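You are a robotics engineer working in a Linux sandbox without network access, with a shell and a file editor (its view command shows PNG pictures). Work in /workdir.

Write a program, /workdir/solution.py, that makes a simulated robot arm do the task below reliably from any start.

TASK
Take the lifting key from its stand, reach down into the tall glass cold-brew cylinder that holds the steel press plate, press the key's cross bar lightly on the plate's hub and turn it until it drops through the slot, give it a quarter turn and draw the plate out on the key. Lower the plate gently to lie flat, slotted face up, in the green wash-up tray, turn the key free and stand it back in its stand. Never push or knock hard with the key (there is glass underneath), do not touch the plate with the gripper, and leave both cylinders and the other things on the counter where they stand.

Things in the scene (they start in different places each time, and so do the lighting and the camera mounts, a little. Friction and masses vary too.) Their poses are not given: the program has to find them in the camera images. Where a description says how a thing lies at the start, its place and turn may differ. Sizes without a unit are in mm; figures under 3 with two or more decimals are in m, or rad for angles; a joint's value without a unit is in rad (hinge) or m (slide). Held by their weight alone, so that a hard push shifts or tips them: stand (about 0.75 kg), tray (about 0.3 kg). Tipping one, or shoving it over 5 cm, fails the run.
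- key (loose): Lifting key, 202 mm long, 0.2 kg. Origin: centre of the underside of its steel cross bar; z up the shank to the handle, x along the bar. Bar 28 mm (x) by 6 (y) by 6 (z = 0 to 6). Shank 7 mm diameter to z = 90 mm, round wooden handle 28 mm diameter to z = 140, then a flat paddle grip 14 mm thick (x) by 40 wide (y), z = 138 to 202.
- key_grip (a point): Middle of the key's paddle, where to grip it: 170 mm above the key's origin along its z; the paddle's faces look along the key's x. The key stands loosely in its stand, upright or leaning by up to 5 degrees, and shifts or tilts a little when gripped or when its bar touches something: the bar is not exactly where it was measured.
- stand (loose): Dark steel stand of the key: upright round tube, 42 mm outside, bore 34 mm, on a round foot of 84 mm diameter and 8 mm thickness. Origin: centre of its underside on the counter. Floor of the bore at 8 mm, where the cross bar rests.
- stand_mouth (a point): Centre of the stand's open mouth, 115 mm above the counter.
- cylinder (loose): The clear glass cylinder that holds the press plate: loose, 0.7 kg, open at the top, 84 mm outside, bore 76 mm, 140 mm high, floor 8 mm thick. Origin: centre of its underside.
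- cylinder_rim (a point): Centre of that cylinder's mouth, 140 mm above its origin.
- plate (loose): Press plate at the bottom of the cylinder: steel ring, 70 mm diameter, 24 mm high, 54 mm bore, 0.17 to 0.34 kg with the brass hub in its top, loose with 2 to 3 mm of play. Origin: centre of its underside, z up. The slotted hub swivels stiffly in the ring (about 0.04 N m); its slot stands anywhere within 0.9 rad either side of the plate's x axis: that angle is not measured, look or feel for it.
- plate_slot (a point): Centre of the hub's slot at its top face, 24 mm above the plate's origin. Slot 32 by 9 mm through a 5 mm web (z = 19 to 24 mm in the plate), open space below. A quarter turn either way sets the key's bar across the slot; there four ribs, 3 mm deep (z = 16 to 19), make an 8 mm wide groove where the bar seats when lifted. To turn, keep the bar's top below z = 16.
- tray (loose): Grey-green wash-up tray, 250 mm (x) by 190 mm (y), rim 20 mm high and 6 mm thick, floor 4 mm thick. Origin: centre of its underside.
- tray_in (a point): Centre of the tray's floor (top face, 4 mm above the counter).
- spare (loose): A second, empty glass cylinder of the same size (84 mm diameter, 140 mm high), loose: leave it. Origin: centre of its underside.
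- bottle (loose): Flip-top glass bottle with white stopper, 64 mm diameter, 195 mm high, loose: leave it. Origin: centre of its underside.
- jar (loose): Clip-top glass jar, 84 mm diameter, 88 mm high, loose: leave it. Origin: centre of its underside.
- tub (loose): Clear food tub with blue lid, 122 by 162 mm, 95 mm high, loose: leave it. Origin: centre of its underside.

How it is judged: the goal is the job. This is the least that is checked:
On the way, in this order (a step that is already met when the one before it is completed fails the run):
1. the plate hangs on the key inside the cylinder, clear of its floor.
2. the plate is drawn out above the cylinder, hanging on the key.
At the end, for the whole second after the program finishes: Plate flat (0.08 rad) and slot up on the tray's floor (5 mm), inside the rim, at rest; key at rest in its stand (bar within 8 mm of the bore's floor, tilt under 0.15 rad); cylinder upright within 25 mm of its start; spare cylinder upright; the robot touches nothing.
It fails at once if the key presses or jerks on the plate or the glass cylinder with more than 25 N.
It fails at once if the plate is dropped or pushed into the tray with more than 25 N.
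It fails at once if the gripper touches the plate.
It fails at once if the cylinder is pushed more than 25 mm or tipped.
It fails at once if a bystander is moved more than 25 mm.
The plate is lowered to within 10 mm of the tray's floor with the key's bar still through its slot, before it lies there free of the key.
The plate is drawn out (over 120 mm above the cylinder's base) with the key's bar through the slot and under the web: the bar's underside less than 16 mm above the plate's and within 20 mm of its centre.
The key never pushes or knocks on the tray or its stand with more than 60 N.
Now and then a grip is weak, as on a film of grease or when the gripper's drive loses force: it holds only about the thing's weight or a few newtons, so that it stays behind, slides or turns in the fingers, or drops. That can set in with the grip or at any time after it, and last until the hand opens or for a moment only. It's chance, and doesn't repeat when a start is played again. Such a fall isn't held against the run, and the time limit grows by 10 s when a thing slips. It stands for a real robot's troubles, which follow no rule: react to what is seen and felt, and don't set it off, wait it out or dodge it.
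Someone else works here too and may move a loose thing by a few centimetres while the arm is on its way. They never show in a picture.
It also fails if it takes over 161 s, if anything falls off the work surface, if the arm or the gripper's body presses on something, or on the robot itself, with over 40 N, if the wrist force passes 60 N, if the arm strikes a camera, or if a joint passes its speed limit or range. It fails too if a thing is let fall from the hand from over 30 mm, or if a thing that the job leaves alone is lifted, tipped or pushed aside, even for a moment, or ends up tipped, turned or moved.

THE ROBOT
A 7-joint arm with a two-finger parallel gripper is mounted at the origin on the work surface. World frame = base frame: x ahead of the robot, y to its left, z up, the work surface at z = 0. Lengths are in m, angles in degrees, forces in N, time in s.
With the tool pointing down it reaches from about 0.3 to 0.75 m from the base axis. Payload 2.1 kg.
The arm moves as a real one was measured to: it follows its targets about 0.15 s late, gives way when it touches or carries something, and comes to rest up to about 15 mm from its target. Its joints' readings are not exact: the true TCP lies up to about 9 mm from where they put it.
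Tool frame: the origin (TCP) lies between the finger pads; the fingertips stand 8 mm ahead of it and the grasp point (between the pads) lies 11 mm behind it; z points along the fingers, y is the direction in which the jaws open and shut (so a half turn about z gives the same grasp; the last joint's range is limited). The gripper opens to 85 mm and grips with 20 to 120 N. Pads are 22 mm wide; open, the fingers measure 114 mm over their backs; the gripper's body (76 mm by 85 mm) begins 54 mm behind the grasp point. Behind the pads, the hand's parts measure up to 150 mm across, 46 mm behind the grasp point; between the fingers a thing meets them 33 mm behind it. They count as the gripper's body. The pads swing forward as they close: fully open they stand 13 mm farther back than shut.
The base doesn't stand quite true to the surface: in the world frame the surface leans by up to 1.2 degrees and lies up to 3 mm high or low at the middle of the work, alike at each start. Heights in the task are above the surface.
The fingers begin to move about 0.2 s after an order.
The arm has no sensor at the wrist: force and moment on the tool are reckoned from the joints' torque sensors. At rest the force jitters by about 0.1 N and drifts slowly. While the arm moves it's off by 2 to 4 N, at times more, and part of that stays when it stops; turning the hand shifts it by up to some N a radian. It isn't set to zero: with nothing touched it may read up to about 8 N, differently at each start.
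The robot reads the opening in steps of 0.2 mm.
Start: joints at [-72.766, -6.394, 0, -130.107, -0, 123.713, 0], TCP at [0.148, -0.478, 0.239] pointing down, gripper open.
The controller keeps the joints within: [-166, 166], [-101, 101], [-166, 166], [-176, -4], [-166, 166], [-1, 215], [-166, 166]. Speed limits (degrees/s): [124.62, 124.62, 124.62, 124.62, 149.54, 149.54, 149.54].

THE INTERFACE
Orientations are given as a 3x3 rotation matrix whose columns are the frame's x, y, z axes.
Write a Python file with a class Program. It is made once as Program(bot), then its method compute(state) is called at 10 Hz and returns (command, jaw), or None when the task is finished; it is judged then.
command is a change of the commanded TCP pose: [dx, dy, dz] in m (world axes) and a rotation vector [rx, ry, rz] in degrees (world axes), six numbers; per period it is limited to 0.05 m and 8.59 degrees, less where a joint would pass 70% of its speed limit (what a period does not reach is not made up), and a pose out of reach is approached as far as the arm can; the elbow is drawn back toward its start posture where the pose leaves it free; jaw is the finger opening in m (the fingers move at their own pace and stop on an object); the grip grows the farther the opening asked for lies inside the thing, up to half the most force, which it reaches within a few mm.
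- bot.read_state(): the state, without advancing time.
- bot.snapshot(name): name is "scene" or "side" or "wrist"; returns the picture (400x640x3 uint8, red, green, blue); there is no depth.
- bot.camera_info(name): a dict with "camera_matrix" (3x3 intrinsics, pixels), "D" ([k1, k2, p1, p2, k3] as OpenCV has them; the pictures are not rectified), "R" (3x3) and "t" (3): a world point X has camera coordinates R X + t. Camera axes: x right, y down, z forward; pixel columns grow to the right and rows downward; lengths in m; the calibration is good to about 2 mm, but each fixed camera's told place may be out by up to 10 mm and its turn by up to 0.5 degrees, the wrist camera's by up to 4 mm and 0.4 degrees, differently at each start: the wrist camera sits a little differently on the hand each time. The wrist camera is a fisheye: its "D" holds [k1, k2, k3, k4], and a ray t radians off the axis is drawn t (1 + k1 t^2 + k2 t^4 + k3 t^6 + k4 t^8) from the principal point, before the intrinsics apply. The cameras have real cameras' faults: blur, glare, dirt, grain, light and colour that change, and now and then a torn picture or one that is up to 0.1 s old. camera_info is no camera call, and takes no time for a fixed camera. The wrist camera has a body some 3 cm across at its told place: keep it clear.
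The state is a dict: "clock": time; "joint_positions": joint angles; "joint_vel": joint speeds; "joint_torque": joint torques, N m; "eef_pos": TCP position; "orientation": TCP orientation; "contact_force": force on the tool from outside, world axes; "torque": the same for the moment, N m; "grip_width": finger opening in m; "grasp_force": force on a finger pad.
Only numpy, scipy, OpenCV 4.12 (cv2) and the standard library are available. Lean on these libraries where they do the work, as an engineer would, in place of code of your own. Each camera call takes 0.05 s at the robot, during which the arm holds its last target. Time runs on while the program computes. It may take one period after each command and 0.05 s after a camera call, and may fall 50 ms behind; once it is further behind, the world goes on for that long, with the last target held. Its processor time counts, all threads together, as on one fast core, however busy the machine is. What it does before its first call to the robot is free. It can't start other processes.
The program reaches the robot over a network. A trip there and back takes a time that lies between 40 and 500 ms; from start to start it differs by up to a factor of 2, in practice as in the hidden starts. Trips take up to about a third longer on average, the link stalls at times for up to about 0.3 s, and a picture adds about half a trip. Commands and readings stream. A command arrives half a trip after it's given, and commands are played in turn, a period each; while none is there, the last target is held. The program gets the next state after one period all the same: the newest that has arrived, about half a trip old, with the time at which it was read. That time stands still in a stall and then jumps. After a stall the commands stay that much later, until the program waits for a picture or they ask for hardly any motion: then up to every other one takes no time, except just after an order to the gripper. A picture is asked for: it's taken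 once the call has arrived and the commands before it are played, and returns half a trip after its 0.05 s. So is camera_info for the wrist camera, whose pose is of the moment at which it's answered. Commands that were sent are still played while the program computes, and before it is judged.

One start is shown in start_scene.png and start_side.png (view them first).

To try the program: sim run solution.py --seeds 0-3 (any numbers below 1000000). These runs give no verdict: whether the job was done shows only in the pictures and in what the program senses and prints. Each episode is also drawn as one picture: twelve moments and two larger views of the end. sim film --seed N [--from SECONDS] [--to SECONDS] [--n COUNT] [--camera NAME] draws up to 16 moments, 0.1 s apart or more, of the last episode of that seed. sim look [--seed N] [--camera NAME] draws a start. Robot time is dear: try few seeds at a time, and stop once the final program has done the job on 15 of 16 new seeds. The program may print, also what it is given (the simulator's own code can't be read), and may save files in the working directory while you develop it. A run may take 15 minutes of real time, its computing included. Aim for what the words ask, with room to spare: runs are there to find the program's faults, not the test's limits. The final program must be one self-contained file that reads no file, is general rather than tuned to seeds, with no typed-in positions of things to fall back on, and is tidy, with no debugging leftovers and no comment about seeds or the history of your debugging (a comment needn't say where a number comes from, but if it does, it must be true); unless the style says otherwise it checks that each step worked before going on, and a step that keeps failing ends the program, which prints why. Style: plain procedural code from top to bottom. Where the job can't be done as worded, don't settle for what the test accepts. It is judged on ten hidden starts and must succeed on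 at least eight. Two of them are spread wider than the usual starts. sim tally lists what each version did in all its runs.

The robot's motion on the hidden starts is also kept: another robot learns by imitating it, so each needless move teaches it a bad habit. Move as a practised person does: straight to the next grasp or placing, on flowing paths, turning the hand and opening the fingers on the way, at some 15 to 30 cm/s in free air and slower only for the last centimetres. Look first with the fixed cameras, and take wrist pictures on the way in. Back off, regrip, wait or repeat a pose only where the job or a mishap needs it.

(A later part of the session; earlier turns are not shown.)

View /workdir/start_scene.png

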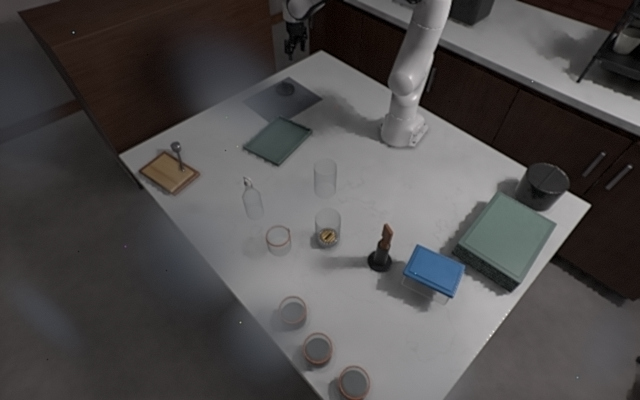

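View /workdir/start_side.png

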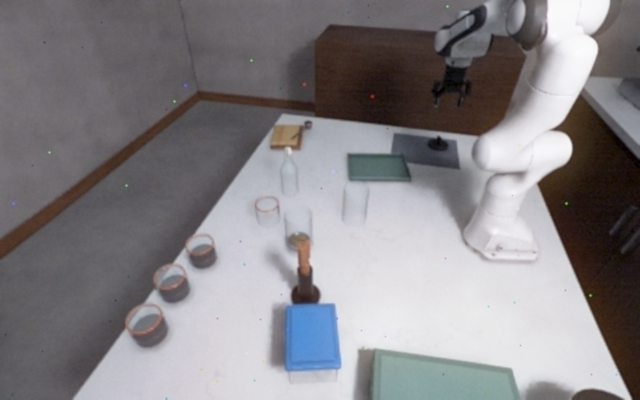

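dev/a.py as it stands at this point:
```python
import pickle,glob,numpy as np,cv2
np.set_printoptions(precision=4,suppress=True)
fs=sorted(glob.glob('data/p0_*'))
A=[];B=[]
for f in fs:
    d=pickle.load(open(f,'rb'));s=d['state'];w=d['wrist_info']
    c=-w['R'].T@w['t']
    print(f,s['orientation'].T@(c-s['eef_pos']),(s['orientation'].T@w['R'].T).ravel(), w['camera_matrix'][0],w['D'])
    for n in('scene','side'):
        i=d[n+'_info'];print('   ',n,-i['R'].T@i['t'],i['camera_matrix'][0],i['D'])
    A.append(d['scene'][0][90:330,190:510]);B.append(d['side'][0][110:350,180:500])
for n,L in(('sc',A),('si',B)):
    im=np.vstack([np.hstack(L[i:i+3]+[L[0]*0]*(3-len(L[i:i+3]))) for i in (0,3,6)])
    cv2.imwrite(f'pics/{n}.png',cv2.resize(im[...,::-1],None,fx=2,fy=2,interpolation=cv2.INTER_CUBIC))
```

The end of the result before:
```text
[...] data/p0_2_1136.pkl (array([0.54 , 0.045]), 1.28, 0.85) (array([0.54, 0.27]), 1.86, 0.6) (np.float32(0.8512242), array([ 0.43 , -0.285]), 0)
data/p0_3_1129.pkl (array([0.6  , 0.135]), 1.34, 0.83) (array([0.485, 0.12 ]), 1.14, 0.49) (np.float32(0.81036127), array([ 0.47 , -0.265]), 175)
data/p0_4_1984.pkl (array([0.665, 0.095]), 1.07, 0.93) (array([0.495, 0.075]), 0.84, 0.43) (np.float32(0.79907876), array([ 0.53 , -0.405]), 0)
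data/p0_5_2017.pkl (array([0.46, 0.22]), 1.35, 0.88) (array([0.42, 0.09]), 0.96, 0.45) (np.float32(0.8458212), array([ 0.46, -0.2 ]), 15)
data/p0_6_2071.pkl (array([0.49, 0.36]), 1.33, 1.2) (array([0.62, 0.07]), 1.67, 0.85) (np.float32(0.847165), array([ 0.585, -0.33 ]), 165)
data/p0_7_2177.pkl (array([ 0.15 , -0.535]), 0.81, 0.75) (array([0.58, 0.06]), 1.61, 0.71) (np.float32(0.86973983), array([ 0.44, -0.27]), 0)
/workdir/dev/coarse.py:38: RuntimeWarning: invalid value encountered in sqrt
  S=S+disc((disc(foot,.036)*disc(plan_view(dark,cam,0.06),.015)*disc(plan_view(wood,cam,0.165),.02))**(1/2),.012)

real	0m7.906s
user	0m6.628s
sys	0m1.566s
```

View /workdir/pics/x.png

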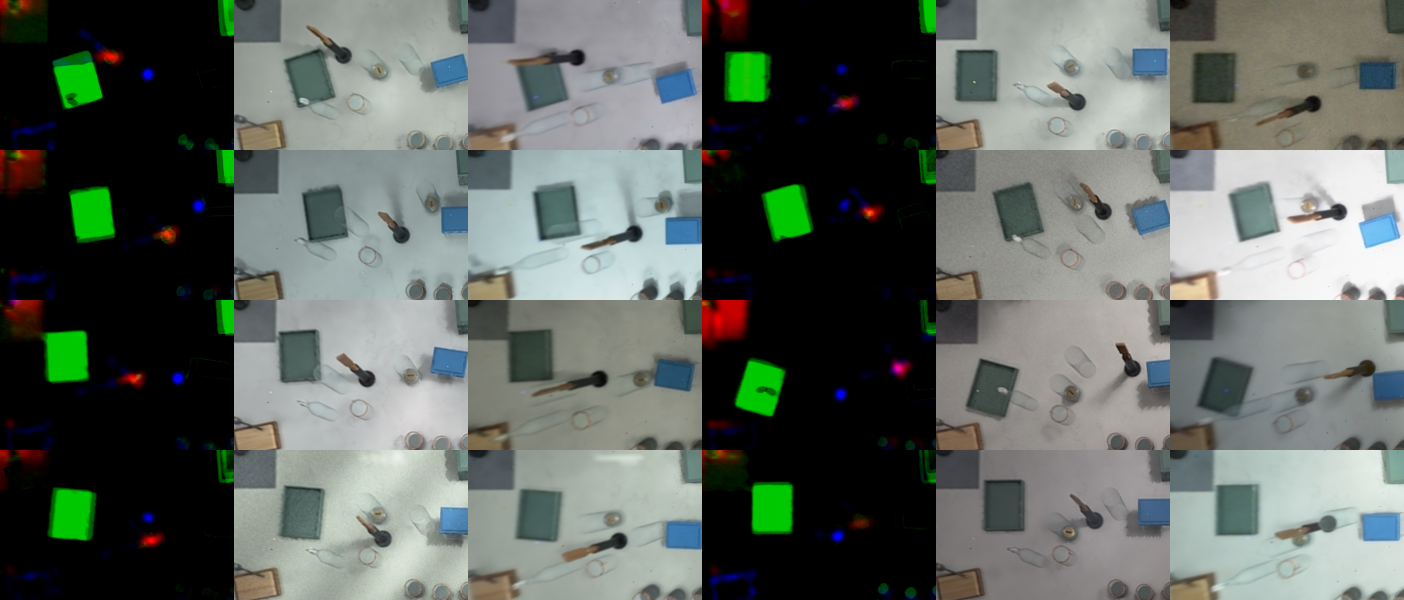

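```bash
cd /workdir; cat > dev/coarse.py <<'E'
import numpy as np, cv2
from scipy.spatial.transform import Rotation as Rot
def project(cam,pts):
    pts=np.asarray(pts,float)
    p=pts.reshape(-1,3)@cam['R'].T+cam['t']
    n=p[:,:2]/np.maximum(p[:,2:],1e-3);K=cam['camera_matrix']
    if len(cam['D'])==4:
        uv=cv2.fisheye.distortPoints(n[None],K,cam['D'])
    else:
        uv=n*np.diag(K)[:2]+K[:2,2]
    return uv.reshape(pts.shape[:-1]+(2,))
def sample(img,uv):
    return cv2.remap(img,uv.astype(np.float32),None,cv2.INTER_LINEAR,borderMode=cv2.BORDER_REPLICATE)
CELL=0.005
GX,GY=np.meshgrid(np.arange(0.1,0.9,CELL),np.arange(-0.7,0.65,CELL),indexing='ij')
REACH=(np.hypot(GX,GY)>0.28)&(np.hypot(GX,GY)<0.8)
def plan_view(img,cam,z):
    return sample(img,project(cam,np.dstack([GX,GY,np.full_like(GX,z)])))
def balance(img,cam):
    white=np.median(plan_view(img,cam,0)[REACH],axis=0)
    return cv2.GaussianBlur(cv2.medianBlur(img,3).astype(np.float32),(0,0),0.6)/white.astype(np.float32)
def maps(b):
    r,g,bl=cv2.split(b); s=r+g+bl+0.15
    dark=np.clip((0.7-b.max(2))/0.3,0,1)
    wood=np.clip(((r-g)/s-0.01)/0.06,0,1)
    brass=np.clip(((np.minimum(r,g)-bl)/s-0.005)/0.05,0,1)*(1-np.clip(((r-g)/s-0.05)/0.03,0,1))
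    green=np.clip(((g-r)/s-0.01)/0.03,0,1)*np.clip(((g-bl)/s+0.04)/0.03,0,1)*np.clip((0.85-g)/0.15,0,1)
    return dark,wood,brass,green
def disc(m,r):
    n=int(r/CELL);y,x=np.mgrid[-n:n+1,-n:n+1];k=(np.hypot(x,y)*CELL<=r).astype(np.float32)
    return cv2.filter2D(m,-1,k/k.sum())
def blob(m,r): return np.maximum(disc(m,r)-disc(m,2*r),0)
def peak(m):
    i=np.unravel_index(np.argmax(m*REACH),m.shape);return np.array([GX[i],GY[i]]),m[i]
def survey(views):
    S=P=0;G=0
    for img,cam in views:
        img=cv2.undistort(img,cam['camera_matrix'],cam['D'])
        b=balance(img,cam);dark,wood,brass,green=maps(b)
        S=S+disc(np.sqrt(blob(plan_view(dark,cam,0.008),.042)*blob(plan_view(wood,cam,0.165),.025)),.012)
        P=P+disc(np.sqrt(blob(plan_view(brass,cam,0.032),.027)*blob(plan_view(1-b.mean(2),cam,0.025),.036)),.012)
        G=G+plan_view(green,cam,0.012)/2
    s=peak(S)[0]
    P=P*(np.hypot(GX-s[0],GY-s[1])>.07)
    best=(-1,)
    for a in range(0,180,10):
        k=np.zeros((81,81),np.float32)
        for size,v in(((0.25+.05,0.19+.05),-1.5),((0.25,0.19),1)):
            cv2.fillConvexPoly(k,np.round(cv2.boxPoints(((40,40),(size[1]/CELL,size[0]/CELL),-a))).astype(np.int32),v)
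        xy,v=peak(cv2.filter2D(G,-1,k/k[k>0].sum(),borderType=cv2.BORDER_REPLICATE))
        if v>best[0]:best=(v,xy,a)
    return S,P,G,best
if __name__=='__main__':
    import pickle,glob
    np.set_printoptions(precision=3,suppress=True)
    for f in sorted(glob.glob('data/p0_*')):
        d=pickle.load(open(f,'rb'))
        S,P,G,t=survey([(d[n][0],d[n+'_info']) for n in('scene','side')])
        def two(m):
            xy,v=peak(m);return xy,round(float(v),2),round(float(peak(m*(np.hypot(GX-xy[0],GY-xy[1])>.06))[1]),2)
        print(f,two(S),two(P),t)
E
time python3 dev/coarse.py
sed '/^if __name__/,$d' dev/coarse.py > dev/probe1.py; cat >> dev/probe1.py <<'E'
import pickle,os
def down(yaw): return Rot.from_euler('z',yaw,degrees=True)*Rot.from_euler('x',180,degrees=True)
class Program:
    def __init__(s,bot):
        s.bot=bot;s.g=s.job();s.log=[];s.pics=[]
    def compute(s,state):
        s.st=state
        try:
            c=next(s.g);s.log.append((state,s.p.copy(),s.R.as_matrix(),s.jaw));return c,s.jaw
        except StopIteration:
            f='/workdir/data/p1_%d.pkl'%os.getpid();print(f)
            pickle.dump((s.log,s.pics),open(f,'wb'))
    def move(s,p,R,T):
        p0,R0=s.p,s.R;n=max(1,round(T*10));dr=(R*R0.inv()).as_rotvec()
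        for i in range(1,n+1):
            u=i/n;u=u*u*(3-2*u)
            pn=p0+(np.array(p)-p0)*u;Rn=Rot.from_rotvec(dr*u)*R0
            c=np.r_[pn-s.p,(Rn*s.R.inv()).as_rotvec(degrees=True)];s.p,s.R=pn,Rn
            yield c
    def wait(s,T):
        for i in range(round(T*10)): yield np.zeros(6)
    def pic(s,tag,n='wrist'):
        im=s.bot.snapshot(n);st=s.bot.read_state();s.pics.append((tag,n,im,s.bot.camera_info(n),st))
    def job(s):
        s.p=s.st['eef_pos'].copy();s.R=Rot.from_matrix(s.st['orientation']);s.jaw=.085
        s.pic('s','scene');s.pic('s','side')
        S,P,G,t=survey([(p[2],p[3]) for p in s.pics])
        k=peak(S)[0];c=peak(P)[0];print(k,c,t)
        yield from s.move([.3,-.35,.34],down(-50),1.2)
        yield from s.move([*k,.30],down(0),2.5);yield from s.wait(.6);s.pic('k30')
        yield from s.move([*k,.245],down(0),.8);yield from s.wait(.6);s.pic('k245')
        yield from s.move([*k,.245],down(60),1.5);yield from s.wait(.6);s.pic('k245r')
        yield from s.move([*c,.245],down(0),1.5);yield from s.wait(.6);s.pic('c245')
        yield from s.move([*c,.205],down(0),.8);yield from s.wait(1);s.pic('c205')
        for d in([.01,0,0],[0,.01,0],[0,0,.01],[-.01,0,0],[0,-.01,0],[0,0,-.01]):
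            yield from s.move(s.p+d,s.R,1.5);yield from s.wait(.7)
        yield from s.move(s.p,down(90),2);yield from s.wait(1);s.pic('c205r')
        yield from s.move(s.p,down(0),2);yield from s.wait(1)
E
sim run dev/probe1.py --seeds 1,4,6 || sim run dev/probe1.py --seeds 4-6
```

```text
data/p0_0_1135.pkl (array([ 0.43, -0.07]), 0.71, 0.21) (array([0.52 , 0.115]), 0.52, 0.23) (np.float32(0.76299536), array([ 0.55 , -0.235]), 20)
data/p0_1_1130.pkl (array([0.565, 0.21 ]), 0.77, 0.17) (array([0.425, 0.37 ]), 0.55, 0.26) (np.float32(0.8605352), array([ 0.47, -0.16]), 10)
data/p0_2_1136.pkl (array([0.54, 0.04]), 0.73, 0.2) (array([0.54 , 0.265]), 0.57, 0.22) (np.float32(0.8538072), array([ 0.43 , -0.285]), 0)
data/p0_3_1129.pkl (array([0.6  , 0.135]), 0.78, 0.22) (array([0.485, 0.12 ]), 0.39, 0.1) (np.float32(0.7973135), array([ 0.47 , -0.265]), 0)
data/p0_4_1984.pkl (array([0.66 , 0.095]), 0.67, 0.18) (array([0.495, 0.075]), 0.37, 0.2) (np.float32(0.79947317), array([ 0.53 , -0.405]), 0)
data/p0_5_2017.pkl (array([0.46 , 0.215]), 0.75, 0.18) (array([0.42, 0.09]), 0.29, 0.12) (np.float32(0.8350333), array([ 0.46 , -0.195]), 10)
data/p0_6_2071.pkl (array([0.485, 0.36 ]), 0.77, 0.22) (array([0.62, 0.07]), 0.6, 0.16) (np.float32(0.8240392), array([ 0.585, -0.33 ]), 160)
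data/p0_7_2177.pkl (array([0.515, 0.18 ]), 0.47, 0.21) (array([0.58 , 0.055]), 0.43, 0.11) (np.float32(0.8727179), array([ 0.44, -0.27]), 0)
seed 1: ran (41.68 s, 0.5 s of it while the program computed)
  peaks (forces smoothed over 0.04 s; joint_speed as a share of its limit): {'wrist_N': 1.46, 'joint_speed': 0.53}
  printed:
    [0.565 0.21 ] [0.425 0.37 ] (np.float32(0.8589021), array([ 0.47, -0.16]), 10)
    /workdir/data/p1_3289.pkl
seed 4: ran (43.1 s, 0.39 s of it while the program computed)
  peaks (forces smoothed over 0.04 s; joint_speed as a share of its limit): {'wrist_N': 2.82, 'joint_speed': 0.45}
  printed:
    [0.66  0.095] [0.5  0.07] (np.float32(0.80190295), array([ 0.53, -0.4 ]), 0)
    /workdir/data/p1_3290.pkl
seed 6: ran (43.21 s, 0.43 s of it while the program computed)
  peaks (forces smoothed over 0.04 s; joint_speed as a share of its limit): {'wrist_N': 1.47, 'joint_speed': 0.44}
  printed:
    [0.485 0.36 ] [0.62 0.07] (np.float32(0.8227795), array([ 0.585, -0.33 ]), 160)
    /workdir/data/p1_3292.pkl
seed 1 drawn, picture: /workdir/pics/film_11_1.png
seed 4 drawn, picture: /workdir/pics/film_11_4.png
seed 6 drawn, picture: /workdir/pics/film_11_6.png
3 run

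real	0m5.584s
user	0m4.774s
sys	0m0.755s
```

```bash
cd /workdir; cat > dev/a.py <<'E'
import pickle,glob,numpy as np,cv2
from scipy.spatial.transform import Rotation as Rot
np.set_printoptions(precision=2,suppress=True,linewidth=200)
rows=[];r2=[]
for f in sorted(glob.glob('data/p1_*')):
    log,pics=pickle.load(open(f,'rb'))
    rows.append(np.hstack([p[2][110:310,220:380] for p in pics[2:]]))
    r2.append(pics[3][2])
cv2.imwrite('pics/x.png',cv2.resize(np.vstack(rows)[...,::-1],None,fx=2,fy=2,interpolation=cv2.INTER_CUBIC))
log,pics=pickle.load(open('data/p1_3290.pkl','rb'))
for i,(s,p,R,j) in enumerate(log):
    if i%2==0: print(i,round(s['clock'],2),p*1000,(s['eef_pos']-p)*1000,Rot.from_matrix(s['orientation']@R.T).as_rotvec(degrees=True),s['contact_force'],s['torque'])
E
python3 dev/a.py
```

View /workdir/pics/x.png

View /workdir/pics/film_11_4.png

```text
0 0.0 [ 150.94 -474.23  240.67] [-2.99 -2.49 -1.99] [ 0.    0.   -0.45] [-4.4  -1.39 -0.74] [-0.23  0.63  0.24]
2 1.99 [ 171.71 -456.93  254.51] [-23.76 -19.8  -15.83] [ 0.01  0.01 -3.56] [-4.11 -1.25 -0.8 ] [-0.24  0.62  0.23]
4 2.17 [ 205.15 -429.06  276.79] [-57.19 -47.67 -38.11] [ 0.03  0.02 -8.56] [-4.3  -1.28 -0.78] [-0.23  0.62  0.22]
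6 2.34 [ 242.81 -397.67  301.89] [-94.86 -79.06 -63.21] [  0.05   0.03 -14.2 ] [-4.32 -1.46 -0.65] [-0.22  0.63  0.22]
8 2.58 [ 276.24 -369.8   324.17] [-124.25 -105.69  -85.27] [  0.02   0.06 -18.71] [-5.07 -0.6  -1.41] [-0.09  0.71  0.15]
10 2.76 [ 297.01 -352.49  338.01] [-125.82 -114.63  -91.74] [ -0.3    0.07 -19.39] [-4.64  0.1  -1.2 ] [0.03 0.61 0.07]
12 2.93 [ 301.68 -347.92  339.81] [-100.57  -97.03  -73.29] [ -0.59   0.3  -15.9 ] [-2.94 -0.55 -1.38] [-0.15  0.34  0.1 ]
14 3.18 [ 314.31 -332.31  338.41] [-66.18 -69.95 -38.36] [ -1.14   0.22 -11.03] [-1.35 -1.   -0.55] [-0.19  0.22  0.13]
16 3.37 [ 337.44 -303.72  335.84] [-62.36 -73.59 -16.63] [ -1.47   0.13 -10.27] [ 0.55 -0.21  0.84] [-0.05 -0.    0.04]
18 3.58 [ 368.87 -264.87  332.35] [-70.92 -93.26   1.93] [ -1.55   0.08 -11.26] [ 0.45 -0.59  0.04] [-0.13 -0.07  0.11]
20 3.79 [ 406.38 -218.51  328.18] [-103.36 -134.3     8.58] [ -1.4    0.17 -15.45] [-1.33 -0.3  -0.56] [-0.03  0.15  0.01]
22 3.97 [ 447.76 -167.36  323.58] [-135.03 -175.2    12.68] [ -1.07   0.16 -19.67] [-2.5  -1.82 -0.54] [-0.22  0.32  0.06]
24 4.17 [ 490.79 -114.16  318.8 ] [-151.38 -199.26   14.68] [ -0.61   0.2  -21.53] [-3.58 -4.1  -0.07] [-0.55  0.54  0.22]
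26 4.38 [533.28 -61.64 314.08] [-161.5  -209.2    15.96] [ -0.39   0.43 -22.75] [-1.43 -2.67 -1.23] [-0.44  0.14  0.14]
28 4.58 [573.   -12.54 309.67] [-178.8  -224.21   18.85] [ -0.63   0.63 -24.69] [-1.72 -1.76 -0.87] [-0.29  0.18  0.05]
30 4.78 [607.75  30.41 305.81] [-189.01 -225.41   20.34] [ -0.5    0.62 -25.17] [-0.56 -3.36  0.02] [-0.48  0.08  0.14]
32 4.98 [635.3   64.47 302.74] [-173.28 -197.82   19.21] [ -0.7    0.02 -22.85] [-0.7  -1.6  -0.85] [-0.31  0.01  0.13]
34 5.16 [653.46  86.91 300.73] [-155.16 -173.19   17.18] [  0.28  -0.36 -20.46] [ 0.22 -1.36 -1.99] [-0.27 -0.12  0.1 ]
36 5.39 [660.  95. 300.] [-115.11 -122.64   12.67] [  0.66  -0.49 -14.74] [-0.39 -0.86 -0.71] [-0.21 -0.03  0.06]
38 5.59 [660.  95. 300.] [-76.51 -77.87   8.25] [ 0.76 -1.05 -9.51] [ 1.15 -0.92 -1.85] [-0.24 -0.19  0.08]
40 5.78 [660.  95. 300.] [-43.09 -41.42   3.79] [ 1.01 -1.82 -5.25] [ 1.1  -0.62 -2.11] [-0.15 -0.21  0.05]
42 5.98 [660.  95. 300.] [-19.22 -13.1    0.52] [ 1.2  -1.7  -1.93] [ 1.58 -1.78 -0.82] [-0.38 -0.23  0.14]
44 7.67 [660.    95.   291.41] [ 1.47 -2.72  6.33] [-0.56 -1.12 -0.82] [ 3.06 -3.43  0.66] [-0.62 -0.41  0.25]
46 7.86 [660.   95.  272.5] [ 1.47 -2.72 25.23] [-0.56 -1.12 -0.82] [ 3.11 -3.43  0.55] [-0.61 -0.43  0.26]
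48 8.05 [660.    95.   253.59] [ 1.47 -2.72 44.14] [-0.56 -1.12 -0.82] [ 3.3  -3.39  0.48] [-0.61 -0.44  0.25]
50 8.28 [660.  95. 245.] [ 1.5  -2.98 52.59] [-0.61 -1.11 -0.82] [ 3.22 -3.01  0.76] [-0.56 -0.42  0.25]
52 8.47 [660.  95. 245.] [-0.5  -3.65 46.06] [-0.76 -0.45 -0.8 ] [ 2.36 -2.23  0.64] [-0.42 -0.38  0.19]
54 8.66 [660.  95. 245.] [-4.59 -3.95 27.44] [-0.96  0.86 -0.76] [ 2.83 -4.02 -0.2 ] [-0.64 -0.47  0.3 ]
56 8.87 [660.  95. 245.] [-4.33 -3.88  6.65] [-0.96  1.1  -0.73] [ 1.46 -3.82 -0.77] [-0.64 -0.28  0.25]
58 10.45 [660.  95. 245.] [-2.86 -3.52 -2.46] [-0.94  0.86 -3.65] [ 1.71 -3.5   0.6 ] [-0.59 -0.29  0.24]
60 10.65 [660.  95. 245.] [-2.86 -3.52 -2.46] [ -1.     0.8  -11.26] [ 1.74 -3.43  0.63] [-0.59 -0.29  0.23]
62 10.87 [660.  95. 245.] [-2.86 -3.53 -2.46] [ -1.07   0.71 -21.85] [ 1.61 -3.25  0.9 ] [-0.59 -0.28  0.24]
64 11.05 [660.  95. 245.] [-2.85 -3.52 -2.49] [ -1.14   0.6  -33.53] [ 1.85 -3.39  0.99] [-0.61 -0.3   0.24]
66 11.27 [660.  95. 245.] [-2.81 -3.48 -2.64] [ -1.19   0.52 -42.32] [ 1.43 -2.1   1.04] [-0.42 -0.19  0.14]
68 11.45 [660.  95. 245.] [-2.77 -3.43 -2.63] [ -1.21   0.48 -46.19] [ 1.59 -0.55  0.94] [-0.24 -0.22  0.09]
70 11.63 [660.  95. 245.] [-2.71 -3.43 -2.62] [ -1.19   0.5  -43.15] [ 3.13 -0.36 -1.33] [-0.06 -0.6   0.14]
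72 11.86 [660.  95. 245.] [-2.66 -3.41 -2.61] [ -1.11   0.6  -31.29] [ 4.67 -0.73 -0.67] [-0.15 -0.8   0.27]
74 12.04 [660.  95. 245.] [-2.66 -3.41 -2.6 ] [ -1.05   0.69 -20.8 ] [ 4.57 -0.22 -0.74] [-0.07 -0.79  0.26]
76 12.26 [660.  95. 245.] [-2.71 -3.02 -2.58] [ -0.96   0.78 -10.08] [ 4.82  2.14 -0.96] [ 0.2  -0.83  0.27]
78 12.47 [657.96  94.68 245.  ] [-0.67 -2.67 -2.58] [-0.91  0.84 -2.64] [ 4.78  2.07 -0.42] [ 0.25 -0.85  0.28]
80 14.07 [643.36  92.4  245.  ] [14.01 -0.47 -3.01] [-0.66  0.94  5.49] [4.65 2.47 0.56] [ 0.26 -0.81  0.25]
82 14.26 [618.52  88.52 245.  ] [38.86  3.41 -3.01] [-0.58  0.99 14.81] [4.54 2.83 0.66] [ 0.27 -0.81  0.26]
84 14.47 [587.99  83.75 245.  ] [69.38  8.18 -3.01] [-0.48  1.05 26.25] [4.53 2.76 0.57] [ 0.26 -0.81  0.25]
86 14.67 [556.32  78.8  245.  ] [100.47  13.11  -3.29] [-0.15  1.13 37.71] [5.35 3.27 0.78] [ 0.31 -0.9   0.27]
88 14.88 [528.07  74.39 245.  ] [116.03  15.8   -4.29] [ 0.18  1.7  43.4 ] [ 5.1   1.18 -0.9 ] [ 0.08 -0.87  0.25]
90 15.05 [507.77  71.21 245.  ] [116.26  16.26  -3.07] [ 0.14  2.04 43.91] [ 4.83 -2.21 -0.68] [-0.38 -0.84  0.28]
92 15.28 [500.  70. 245.] [90.11 11.4  -2.34] [-0.18  2.39 34.78] [ 4.85 -1.22 -2.42] [-0.06 -0.93  0.27]
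94 15.47 [500.  70. 245.] [57.42  5.62 -2.09] [-0.58  2.46 23.19] [ 3.6  -0.32 -1.64] [-0.06 -0.74  0.17]
96 15.68 [500.  70. 245.] [29.13  0.7  -1.86] [-0.91  2.28 13.  ] [ 2.24 -1.54  0.31] [-0.29 -0.45  0.17]
98 15.87 [500.  70. 245.] [ 8.96 -2.77 -1.92] [-1.11  2.    5.51] [ 1.03 -2.6   0.68] [-0.43 -0.19  0.16]
100 17.4 [500.    70.   238.75] [-0.37 -4.41  4.35] [-1.08  1.31  0.86] [ 0.37 -1.89 -1.07] [-0.3  -0.18  0.11]
102 17.62 [500.  70. 225.] [-0.37 -4.41 18.1 ] [-1.08  1.31  0.86] [ 0.36 -2.01 -1.36] [-0.29 -0.18  0.11]
104 17.85 [500.    70.   211.25] [-0.37 -4.41 31.85] [-1.08  1.31  0.86] [ 0.32 -1.73 -1.21] [-0.28 -0.19  0.11]
106 18.03 [500.  70. 205.] [-0.45 -4.42 37.78] [-1.08  1.31  0.86] [ 0.46 -2.06 -0.97] [-0.36 -0.18  0.13]
108 18.23 [500.  70. 205.] [-2.06 -4.61 32.79] [-1.06  1.24  0.86] [ 1.44 -2.83 -0.49] [-0.43 -0.29  0.19]
110 18.45 [500.  70. 205.] [-4.94 -4.84 20.07] [-1.    1.08  0.87] [ 1.82 -2.75 -0.15] [-0.45 -0.42  0.22]
112 18.65 [500.  70. 205.] [-5.07 -4.67  6.35] [-0.93  1.07  0.87] [ 0.63 -3.14 -0.94] [-0.47 -0.2   0.17]
114 18.86 [500.  70. 205.] [-4.12 -4.5   0.25] [-0.88  1.03  0.85] [ 0.2  -1.94 -0.41] [-0.32 -0.1   0.09]
116 19.05 [500.  70. 205.] [-3.74 -4.38  0.37] [-0.87  0.95  0.85] [ 0.44 -2.31  0.09] [-0.37 -0.09  0.11]
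118 20.63 [500.49  70.   205.  ] [-4.21 -4.32  0.38] [-0.85  0.95  0.84] [ 0.11 -1.89  0.14] [-0.34 -0.09  0.1 ]
120 20.82 [501.75  70.   205.  ] [-5.48 -4.32  0.38] [-0.85  0.95  0.84] [ 0.45 -1.91 -0.04] [-0.34 -0.09  0.1 ]
122 21.04 [503.52  70.   205.  ] [-7.24 -4.32  0.38] [-0.85  0.95  0.84] [ 0.13 -1.82  0.15] [-0.34 -0.08  0.1 ]
124 21.18 [505.5  70.  205. ] [-9.22 -4.32  0.38] [-0.85  0.95  0.84] [ 0.23 -1.95  0.16] [-0.34 -0.07  0.1 ]
126 21.44 [507.41  70.   205.  ] [-10.97  -4.35   0.42] [-0.84  0.91  0.84] [ 0.13 -1.86  0.08] [-0.32 -0.07  0.09]
128 21.62 [508.96  70.   205.  ] [-12.14  -4.44   0.54] [-0.83  0.84  0.82] [ 0.08 -1.15  0.26] [-0.25 -0.04  0.06]
130 21.84 [509.87  70.   205.  ] [-12.4   -4.58   0.73] [-0.8   0.71  0.79] [-0.07 -0.93  0.84] [-0.23  0.    0.05]
132 22.04 [510.  70. 205.] [-11.57  -4.68   1.05] [-0.78  0.59  0.76] [ 0.68 -0.53  0.63] [-0.17 -0.09  0.05]
134 22.24 [510.  70. 205.] [-9.68 -4.64  1.13] [-0.77  0.54  0.74] [ 0.77 -0.5   0.8 ] [-0.17 -0.1   0.05]
136 22.43 [510.  70. 205.] [-7.98 -4.56  0.9 ] [-0.75  0.53  0.72] [ 0.98 -0.12  0.62] [-0.09 -0.13  0.04]
138 22.64 [510.  70. 205.] [-6.68 -4.48  0.78] [-0.74  0.51  0.71] [ 0.64 -0.15  0.28] [-0.1  -0.12  0.03]
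140 22.83 [510.    70.49 205.  ] [-6.38 -4.93  0.76] [-0.74  0.51  0.7 ] [ 0.8  -0.34  0.3 ] [-0.11 -0.15  0.04]
142 23.02 [510.    71.75 205.  ] [-6.38 -6.18  0.76] [-0.74  0.51  0.71] [ 1.13 -0.17  0.27] [-0.11 -0.15  0.05]
144 23.22 [510.    73.52 205.  ] [-6.38 -7.94  0.76] [-0.74  0.51  0.71] [ 0.99 -0.31  0.4 ] [-0.12 -0.15  0.04]
146 23.39 [510.   75.5 205. ] [-6.38 -9.92  0.76] [-0.74  0.51  0.71] [ 0.9  -0.53  0.39] [-0.13 -0.14  0.03]
148 23.62 [510.    77.41 205.  ] [ -6.4  -11.47   0.78] [-0.74  0.51  0.75] [ 0.8  -0.5   0.29] [-0.13 -0.16  0.05]
150 23.82 [510.    78.96 205.  ] [ -6.43 -11.91   0.84] [-0.73  0.5   0.82] [ 0.62 -1.09  0.32] [-0.25 -0.13  0.08]
152 24.03 [510.    79.87 205.  ] [ -6.42 -11.07   0.84] [-0.73  0.49  0.84] [ 0.08 -0.99  0.48] [-0.22 -0.04  0.06]
154 24.23 [510.  80. 205.] [-6.37 -9.34  0.82] [-0.73  0.48  0.84] [ 0.05 -1.89  0.74] [-0.33 -0.    0.09]
156 24.43 [510.  80. 205.] [-6.32 -7.6   0.82] [-0.73  0.47  0.84] [ 0.37 -1.19  0.31] [-0.24 -0.04  0.07]
158 24.63 [510.  80. 205.] [-6.27 -6.03  0.8 ] [-0.73  0.46  0.83] [ 0.55 -1.05 -0.21] [-0.2  -0.16  0.07]
160 24.82 [510.  80. 205.] [-6.23 -5.14  0.79] [-0.73  0.46  0.83] [ 1.02 -0.91  0.04] [-0.2  -0.17  0.07]
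162 25.04 [510.    80.   205.49] [-6.2  -4.92  0.3 ] [-0.73  0.46  0.82] [ 0.5  -0.96  0.08] [-0.2  -0.13  0.06]
164 25.24 [510.    80.   206.75] [-6.2  -4.92 -0.97] [-0.73  0.46  0.82] [ 0.53 -1.04 -0.04] [-0.2  -0.13  0.06]
166 25.44 [510.    80.   208.52] [-6.21 -4.86 -2.74] [-0.73  0.46  0.82] [ 0.61 -1.18 -0.2 ] [-0.21 -0.13  0.07]
168 25.62 [510.   80.  210.5] [-6.21 -4.8  -4.71] [-0.73  0.46  0.82] [ 0.81 -1.03 -0.05] [-0.21 -0.15  0.08]
170 25.8 [510.    80.   212.41] [-6.04 -4.73 -6.44] [-0.73  0.43  0.82] [ 0.73 -0.92 -0.07] [-0.22 -0.14  0.07]
172 26.03 [510.    80.   213.96] [-5.16 -4.53 -7.11] [-0.71  0.32  0.83] [ 0.85 -0.2   0.06] [-0.08 -0.13  0.03]
174 26.24 [510.    80.   214.87] [-3.98 -4.3  -6.83] [-0.69  0.17  0.83] [ 1.77 -0.27 -0.2 ] [-0.11 -0.29  0.07]
176 26.43 [510.  80. 215.] [-2.77 -4.07 -5.74] [-0.67  0.01  0.83] [ 1.05 -0.08 -1.05] [-0.04 -0.24  0.04]
178 26.63 [510.  80. 215.] [-1.54 -3.85 -4.48] [-0.64 -0.15  0.83] [ 0.52 -0.32 -0.88] [-0.08 -0.14  0.02]
180 26.84 [510.  80. 215.] [-0.49 -3.69 -3.42] [-0.62 -0.29  0.83] [-0.02  0.2  -0.88] [ 0.02 -0.07 -0.02]
182 27.02 [510.  80. 215.] [ 0.07 -3.6  -2.84] [-0.61 -0.36  0.83] [-0.47  0.37 -1.06] [ 0.05 -0.01 -0.04]
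184 27.24 [509.51  80.   215.  ] [ 0.67 -3.57 -2.72] [-0.61 -0.38  0.83] [-0.14  0.5  -0.71] [ 0.06 -0.03 -0.04]
186 27.44 [508.25  80.   215.  ] [ 1.94 -3.57 -2.72] [-0.61 -0.38  0.83] [-0.12  0.62 -0.55] [ 0.06 -0.03 -0.04]
188 27.63 [506.48  80.   215.  ] [ 3.71 -3.57 -2.72] [-0.61 -0.38  0.83] [-0.11  0.77 -0.31] [ 0.05 -0.03 -0.03]
190 27.82 [504.5  80.  215. ] [ 5.68 -3.57 -2.72] [-0.61 -0.38  0.83] [ 0.01  0.54 -0.33] [ 0.05 -0.03 -0.03]
192 28.03 [502.59  80.   215.  ] [ 7.58 -3.5  -2.72] [-0.61 -0.38  0.83] [-0.18  0.41 -0.46] [ 0.02 -0.03 -0.02]
194 28.24 [501.04  80.   215.  ] [ 9.1  -3.28 -2.72] [-0.61 -0.38  0.83] [-0.02  0.19 -0.79] [ 0.   -0.04 -0.02]
196 28.44 [500.13  80.   215.  ] [ 9.97 -3.   -2.72] [-0.61 -0.38  0.83] [ 0.12 -0.17 -0.66] [-0.07 -0.04  0.01]
198 28.6 [500.  80. 215.] [ 9.95 -2.78 -2.84] [-0.61 -0.36  0.84] [ 0.12 -0.49 -0.07] [-0.14 -0.04  0.03]
200 28.82 [500.  80. 215.] [ 8.78 -2.62 -3.97] [-0.63 -0.22  0.84] [ 0.34 -0.48 -0.39] [-0.14 -0.07  0.04]
202 29.01 [500.  80. 215.] [ 7.64 -2.58 -4.33] [-0.64 -0.15  0.84] [ 0.26  0.17 -0.17] [-0.03 -0.05  0.  ]
204 29.24 [500.  80. 215.] [ 6.24 -2.63 -3.97] [-0.65 -0.16  0.83] [ 0.86  0.42 -1.05] [ 0.07 -0.18 -0.  ]
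206 29.43 [500.    79.51 215.  ] [ 5.84 -2.19 -3.9 ] [-0.65 -0.16  0.83] [ 0.64  0.34 -1.3 ] [ 0.05 -0.17 -0.01]
208 29.64 [500.    78.25 215.  ] [ 5.81 -0.95 -3.93] [-0.65 -0.16  0.83] [ 0.53  0.2  -1.39] [ 0.04 -0.15 -0.  ]
210 29.81 [500.    76.48 215.  ] [ 5.81  0.82 -3.93] [-0.65 -0.16  0.83] [ 0.28  0.52 -1.39] [ 0.04 -0.15 -0.  ]
212 30.01 [500.   74.5 215. ] [ 5.81  2.8  -3.93] [-0.65 -0.16  0.83] [ 0.54  0.44 -1.2 ] [ 0.04 -0.15 -0.01]
214 30.24 [500.    72.59 215.  ] [ 5.84  4.3  -3.96] [-0.64 -0.15  0.78] [ 0.96  0.79 -1.38] [ 0.09 -0.18 -0.01]
216 30.44 [500.    71.04 215.  ] [ 5.88  4.72 -4.03] [-0.64 -0.14  0.66] [ 1.27  1.13 -2.27] [ 0.19 -0.3  -0.02]
218 30.64 [500.    70.13 215.  ] [ 5.85  4.1  -4.03] [-0.64 -0.13  0.49] [ 0.65  2.46 -2.4 ] [ 0.36 -0.22 -0.1 ]
220 30.84 [500.  70. 215.] [ 5.78  2.54 -4.  ] [-0.63 -0.12  0.3 ] [ 0.71  2.57 -2.24] [ 0.42 -0.24 -0.11]
222 31.03 [500.  70. 215.] [ 5.7   0.99 -4.  ] [-0.62 -0.12  0.13] [ 0.18  1.52 -3.04] [ 0.3  -0.2  -0.08]
224 31.24 [500.  70. 215.] [ 5.62 -0.36 -3.99] [-0.62 -0.11 -0.02] [ 0.52  1.04 -3.14] [ 0.22 -0.27 -0.05]
226 31.43 [500.  70. 215.] [ 5.56 -1.06 -3.98] [-0.61 -0.11 -0.1 ] [ 0.29  0.81 -2.93] [ 0.17 -0.24 -0.02]
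228 31.63 [500.    70.   214.51] [ 5.52 -1.17 -3.49] [-0.61 -0.11 -0.11] [ 0.44  0.6  -3.07] [ 0.13 -0.21 -0.03]
230 31.82 [500.    70.   213.25] [ 5.52 -1.17 -2.22] [-0.61 -0.11 -0.11] [ 0.43  0.66 -2.91] [ 0.14 -0.21 -0.03]
232 32.02 [500.    70.   211.48] [ 5.52 -1.17 -0.46] [-0.61 -0.11 -0.11] [ 0.44  0.68 -2.92] [ 0.13 -0.21 -0.03]
234 32.2 [500.   70.  209.5] [ 5.52 -1.17  1.52] [-0.61 -0.11 -0.11] [ 0.26  0.63 -2.93] [ 0.12 -0.21 -0.02]
236 32.42 [500.    70.   207.59] [ 5.27 -1.21  3.17] [-0.62 -0.07 -0.11] [ 0.02  0.75 -3.49] [ 0.17 -0.22 -0.03]
238 32.62 [500.    70.   206.04] [ 4.5  -1.31  3.95] [-0.63  0.03 -0.11] [ 0.45  0.72 -3.29] [ 0.17 -0.24 -0.02]
240 32.84 [500.    70.   205.13] [ 3.2  -1.5   3.55] [-0.66  0.2  -0.11] [-0.32  0.68 -2.34] [ 0.12 -0.11 -0.04]
242 33.02 [500.  70. 205.] [ 2.   -1.67  2.48] [-0.68  0.35 -0.11] [ 0.01 -0.11 -2.23] [-0.01 -0.14 -0.  ]
244 33.24 [500.  70. 205.] [ 0.63 -1.86  1.13] [-0.7   0.53 -0.11] [-0.06 -0.35 -1.83] [-0.06 -0.11  0.02]
246 33.43 [500.  70. 205.] [-0.35 -2.    0.16] [-0.72  0.65 -0.11] [ 0.52 -0.13 -2.33] [-0.   -0.25  0.02]
248 33.62 [500.  70. 205.] [-0.95 -2.08 -0.44] [-0.73  0.73 -0.11] [ 0.73 -0.55 -2.31] [-0.07 -0.26  0.05]
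250 33.84 [500.  70. 205.] [-1.07 -2.1  -0.55] [-0.75  0.73 -2.63] [ 0.83 -0.76 -2.1 ] [-0.11 -0.26  0.06]
252 34.01 [500.  70. 205.] [-1.07 -2.1  -0.56] [-0.79  0.68 -9.47] [ 0.86 -0.85 -1.99] [-0.11 -0.27  0.07]
254 34.24 [500.  70. 205.] [-1.07 -2.1  -0.55] [ -0.85   0.61 -19.55] [ 1.1  -0.85 -2.05] [-0.11 -0.27  0.06]
256 34.43 [500.  70. 205.] [-1.07 -2.1  -0.55] [ -0.92   0.52 -31.79] [ 0.74 -0.82 -2.07] [-0.1  -0.27  0.07]
258 34.63 [500.  70. 205.] [-1.07 -2.1  -0.55] [ -0.98   0.43 -43.73] [ 0.9  -1.02 -1.03] [-0.16 -0.22  0.06]
260 34.83 [500.  70. 205.] [-1.07 -2.1  -0.56] [ -1.02   0.36 -51.81] [ 1.54 -0.65 -2.79] [-0.09 -0.41  0.09]
262 35.04 [500.  70. 205.] [-1.06 -2.18 -0.55] [ -1.03   0.34 -54.26] [ 3.36 -0.77 -0.99] [-0.15 -0.59  0.18]
264 35.23 [500.  70. 205.] [-0.99 -2.72 -0.56] [ -1.02   0.35 -53.79] [ 2.8  -1.02 -0.28] [-0.24 -0.46  0.16]
266 35.43 [500.  70. 205.] [-0.94 -3.07 -0.55] [ -0.99   0.41 -47.2 ] [ 3.33 -0.9  -2.36] [-0.07 -0.64  0.2 ]
268 35.63 [500.  70. 205.] [-0.96 -2.98 -0.56] [ -0.92   0.5  -36.48] [ 3.02  0.49 -0.59] [-0.02 -0.55  0.17]
270 35.83 [500.  70. 205.] [-0.95 -3.01 -0.56] [ -0.85   0.59 -23.99] [2.81 2.6  0.05] [ 0.26 -0.53  0.18]
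272 36.04 [500.  70. 205.] [-0.95 -3.   -0.55] [ -0.77   0.67 -12.97] [ 5.08  3.2  -1.13] [ 0.48 -0.85  0.32]
274 36.18 [500.  70. 205.] [-0.95 -2.97 -0.56] [-0.73  0.71 -7.22] [ 5.14  3.23 -1.13] [ 0.42 -0.91  0.34]
276 36.43 [500.  70. 205.] [-0.96 -2.96 -0.56] [-0.7   0.74 -1.82] [ 5.23  3.24 -1.17] [ 0.45 -0.9   0.34]
278 36.64 [500.  70. 205.] [-0.96 -2.96 -0.56] [-0.69  0.75 -0.98] [ 5.2   3.17 -0.93] [ 0.43 -0.93  0.33]
280 38.28 [500.  70. 205.] [-0.96 -2.95 -0.56] [-0.68  0.76  1.7 ] [ 5.29  3.08 -1.18] [ 0.44 -0.92  0.33]
282 38.54 [500.  70. 205.] [-0.96 -2.96 -0.56] [-0.63  0.8   8.54] [ 5.4   3.14 -1.45] [ 0.43 -0.93  0.34]
284 38.73 [500.  70. 205.] [-0.96 -2.96 -0.56] [-0.56  0.86 18.62] [ 5.55  3.28 -1.39] [ 0.44 -0.92  0.34]
286 38.94 [500.  70. 205.] [-0.96 -2.96 -0.56] [-0.47  0.92 30.86] [ 5.14  2.91 -1.37] [ 0.45 -0.92  0.34]
288 39.14 [500.  70. 205.] [-0.96 -2.95 -0.56] [-0.37  0.97 43.07] [ 5.78  3.99 -0.37] [ 0.52 -1.01  0.4 ]
290 39.34 [500.  70. 205.] [-0.96 -2.94 -0.56] [-0.3   1.01 50.94] [ 4.05  2.87 -1.49] [ 0.39 -0.7   0.27]
292 39.52 [500.  70. 205.] [-0.96 -2.94 -0.56] [-0.26  1.03 55.58] [ 3.83  3.26 -1.86] [ 0.49 -0.68  0.26]
294 39.73 [500.  70. 205.] [-0.96 -2.94 -0.56] [-0.28  1.02 53.85] [ 5.07  2.11 -0.91] [ 0.2  -0.87  0.3 ]
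296 39.93 [500.  70. 205.] [-0.96 -2.94 -0.56] [-0.33  0.99 47.26] [ 3.01  2.14 -1.06] [ 0.28 -0.55  0.14]
298 40.14 [500.  70. 205.] [-0.99 -2.69 -0.56] [-0.43  0.94 36.  ] [ 3.71  0.32 -1.11] [ 0.02 -0.67  0.2 ]
300 40.33 [500.  70. 205.] [-1.02 -2.49 -0.55] [-0.53  0.89 24.07] [ 3.55 -2.44 -0.23] [-0.43 -0.6   0.24]
302 40.53 [500.  70. 205.] [-1.01 -2.6  -0.56] [-0.62  0.83 13.42] [ 2.15 -3.45 -0.45] [-0.6  -0.38  0.23]
304 40.73 [500.  70. 205.] [-1.01 -2.6  -0.56] [-0.67  0.78  5.69] [ 2.84 -2.29 -0.16] [-0.41 -0.47  0.2 ]
306 40.94 [500.  70. 205.] [-1.   -2.64 -0.56] [-0.7   0.76  1.82] [ 3.11 -2.37  0.02] [-0.42 -0.49  0.22]
308 41.14 [500.  70. 205.] [-1.   -2.64 -0.55] [-0.71  0.75  1.04] [ 2.36 -2.19 -0.39] [-0.41 -0.42  0.21]
```

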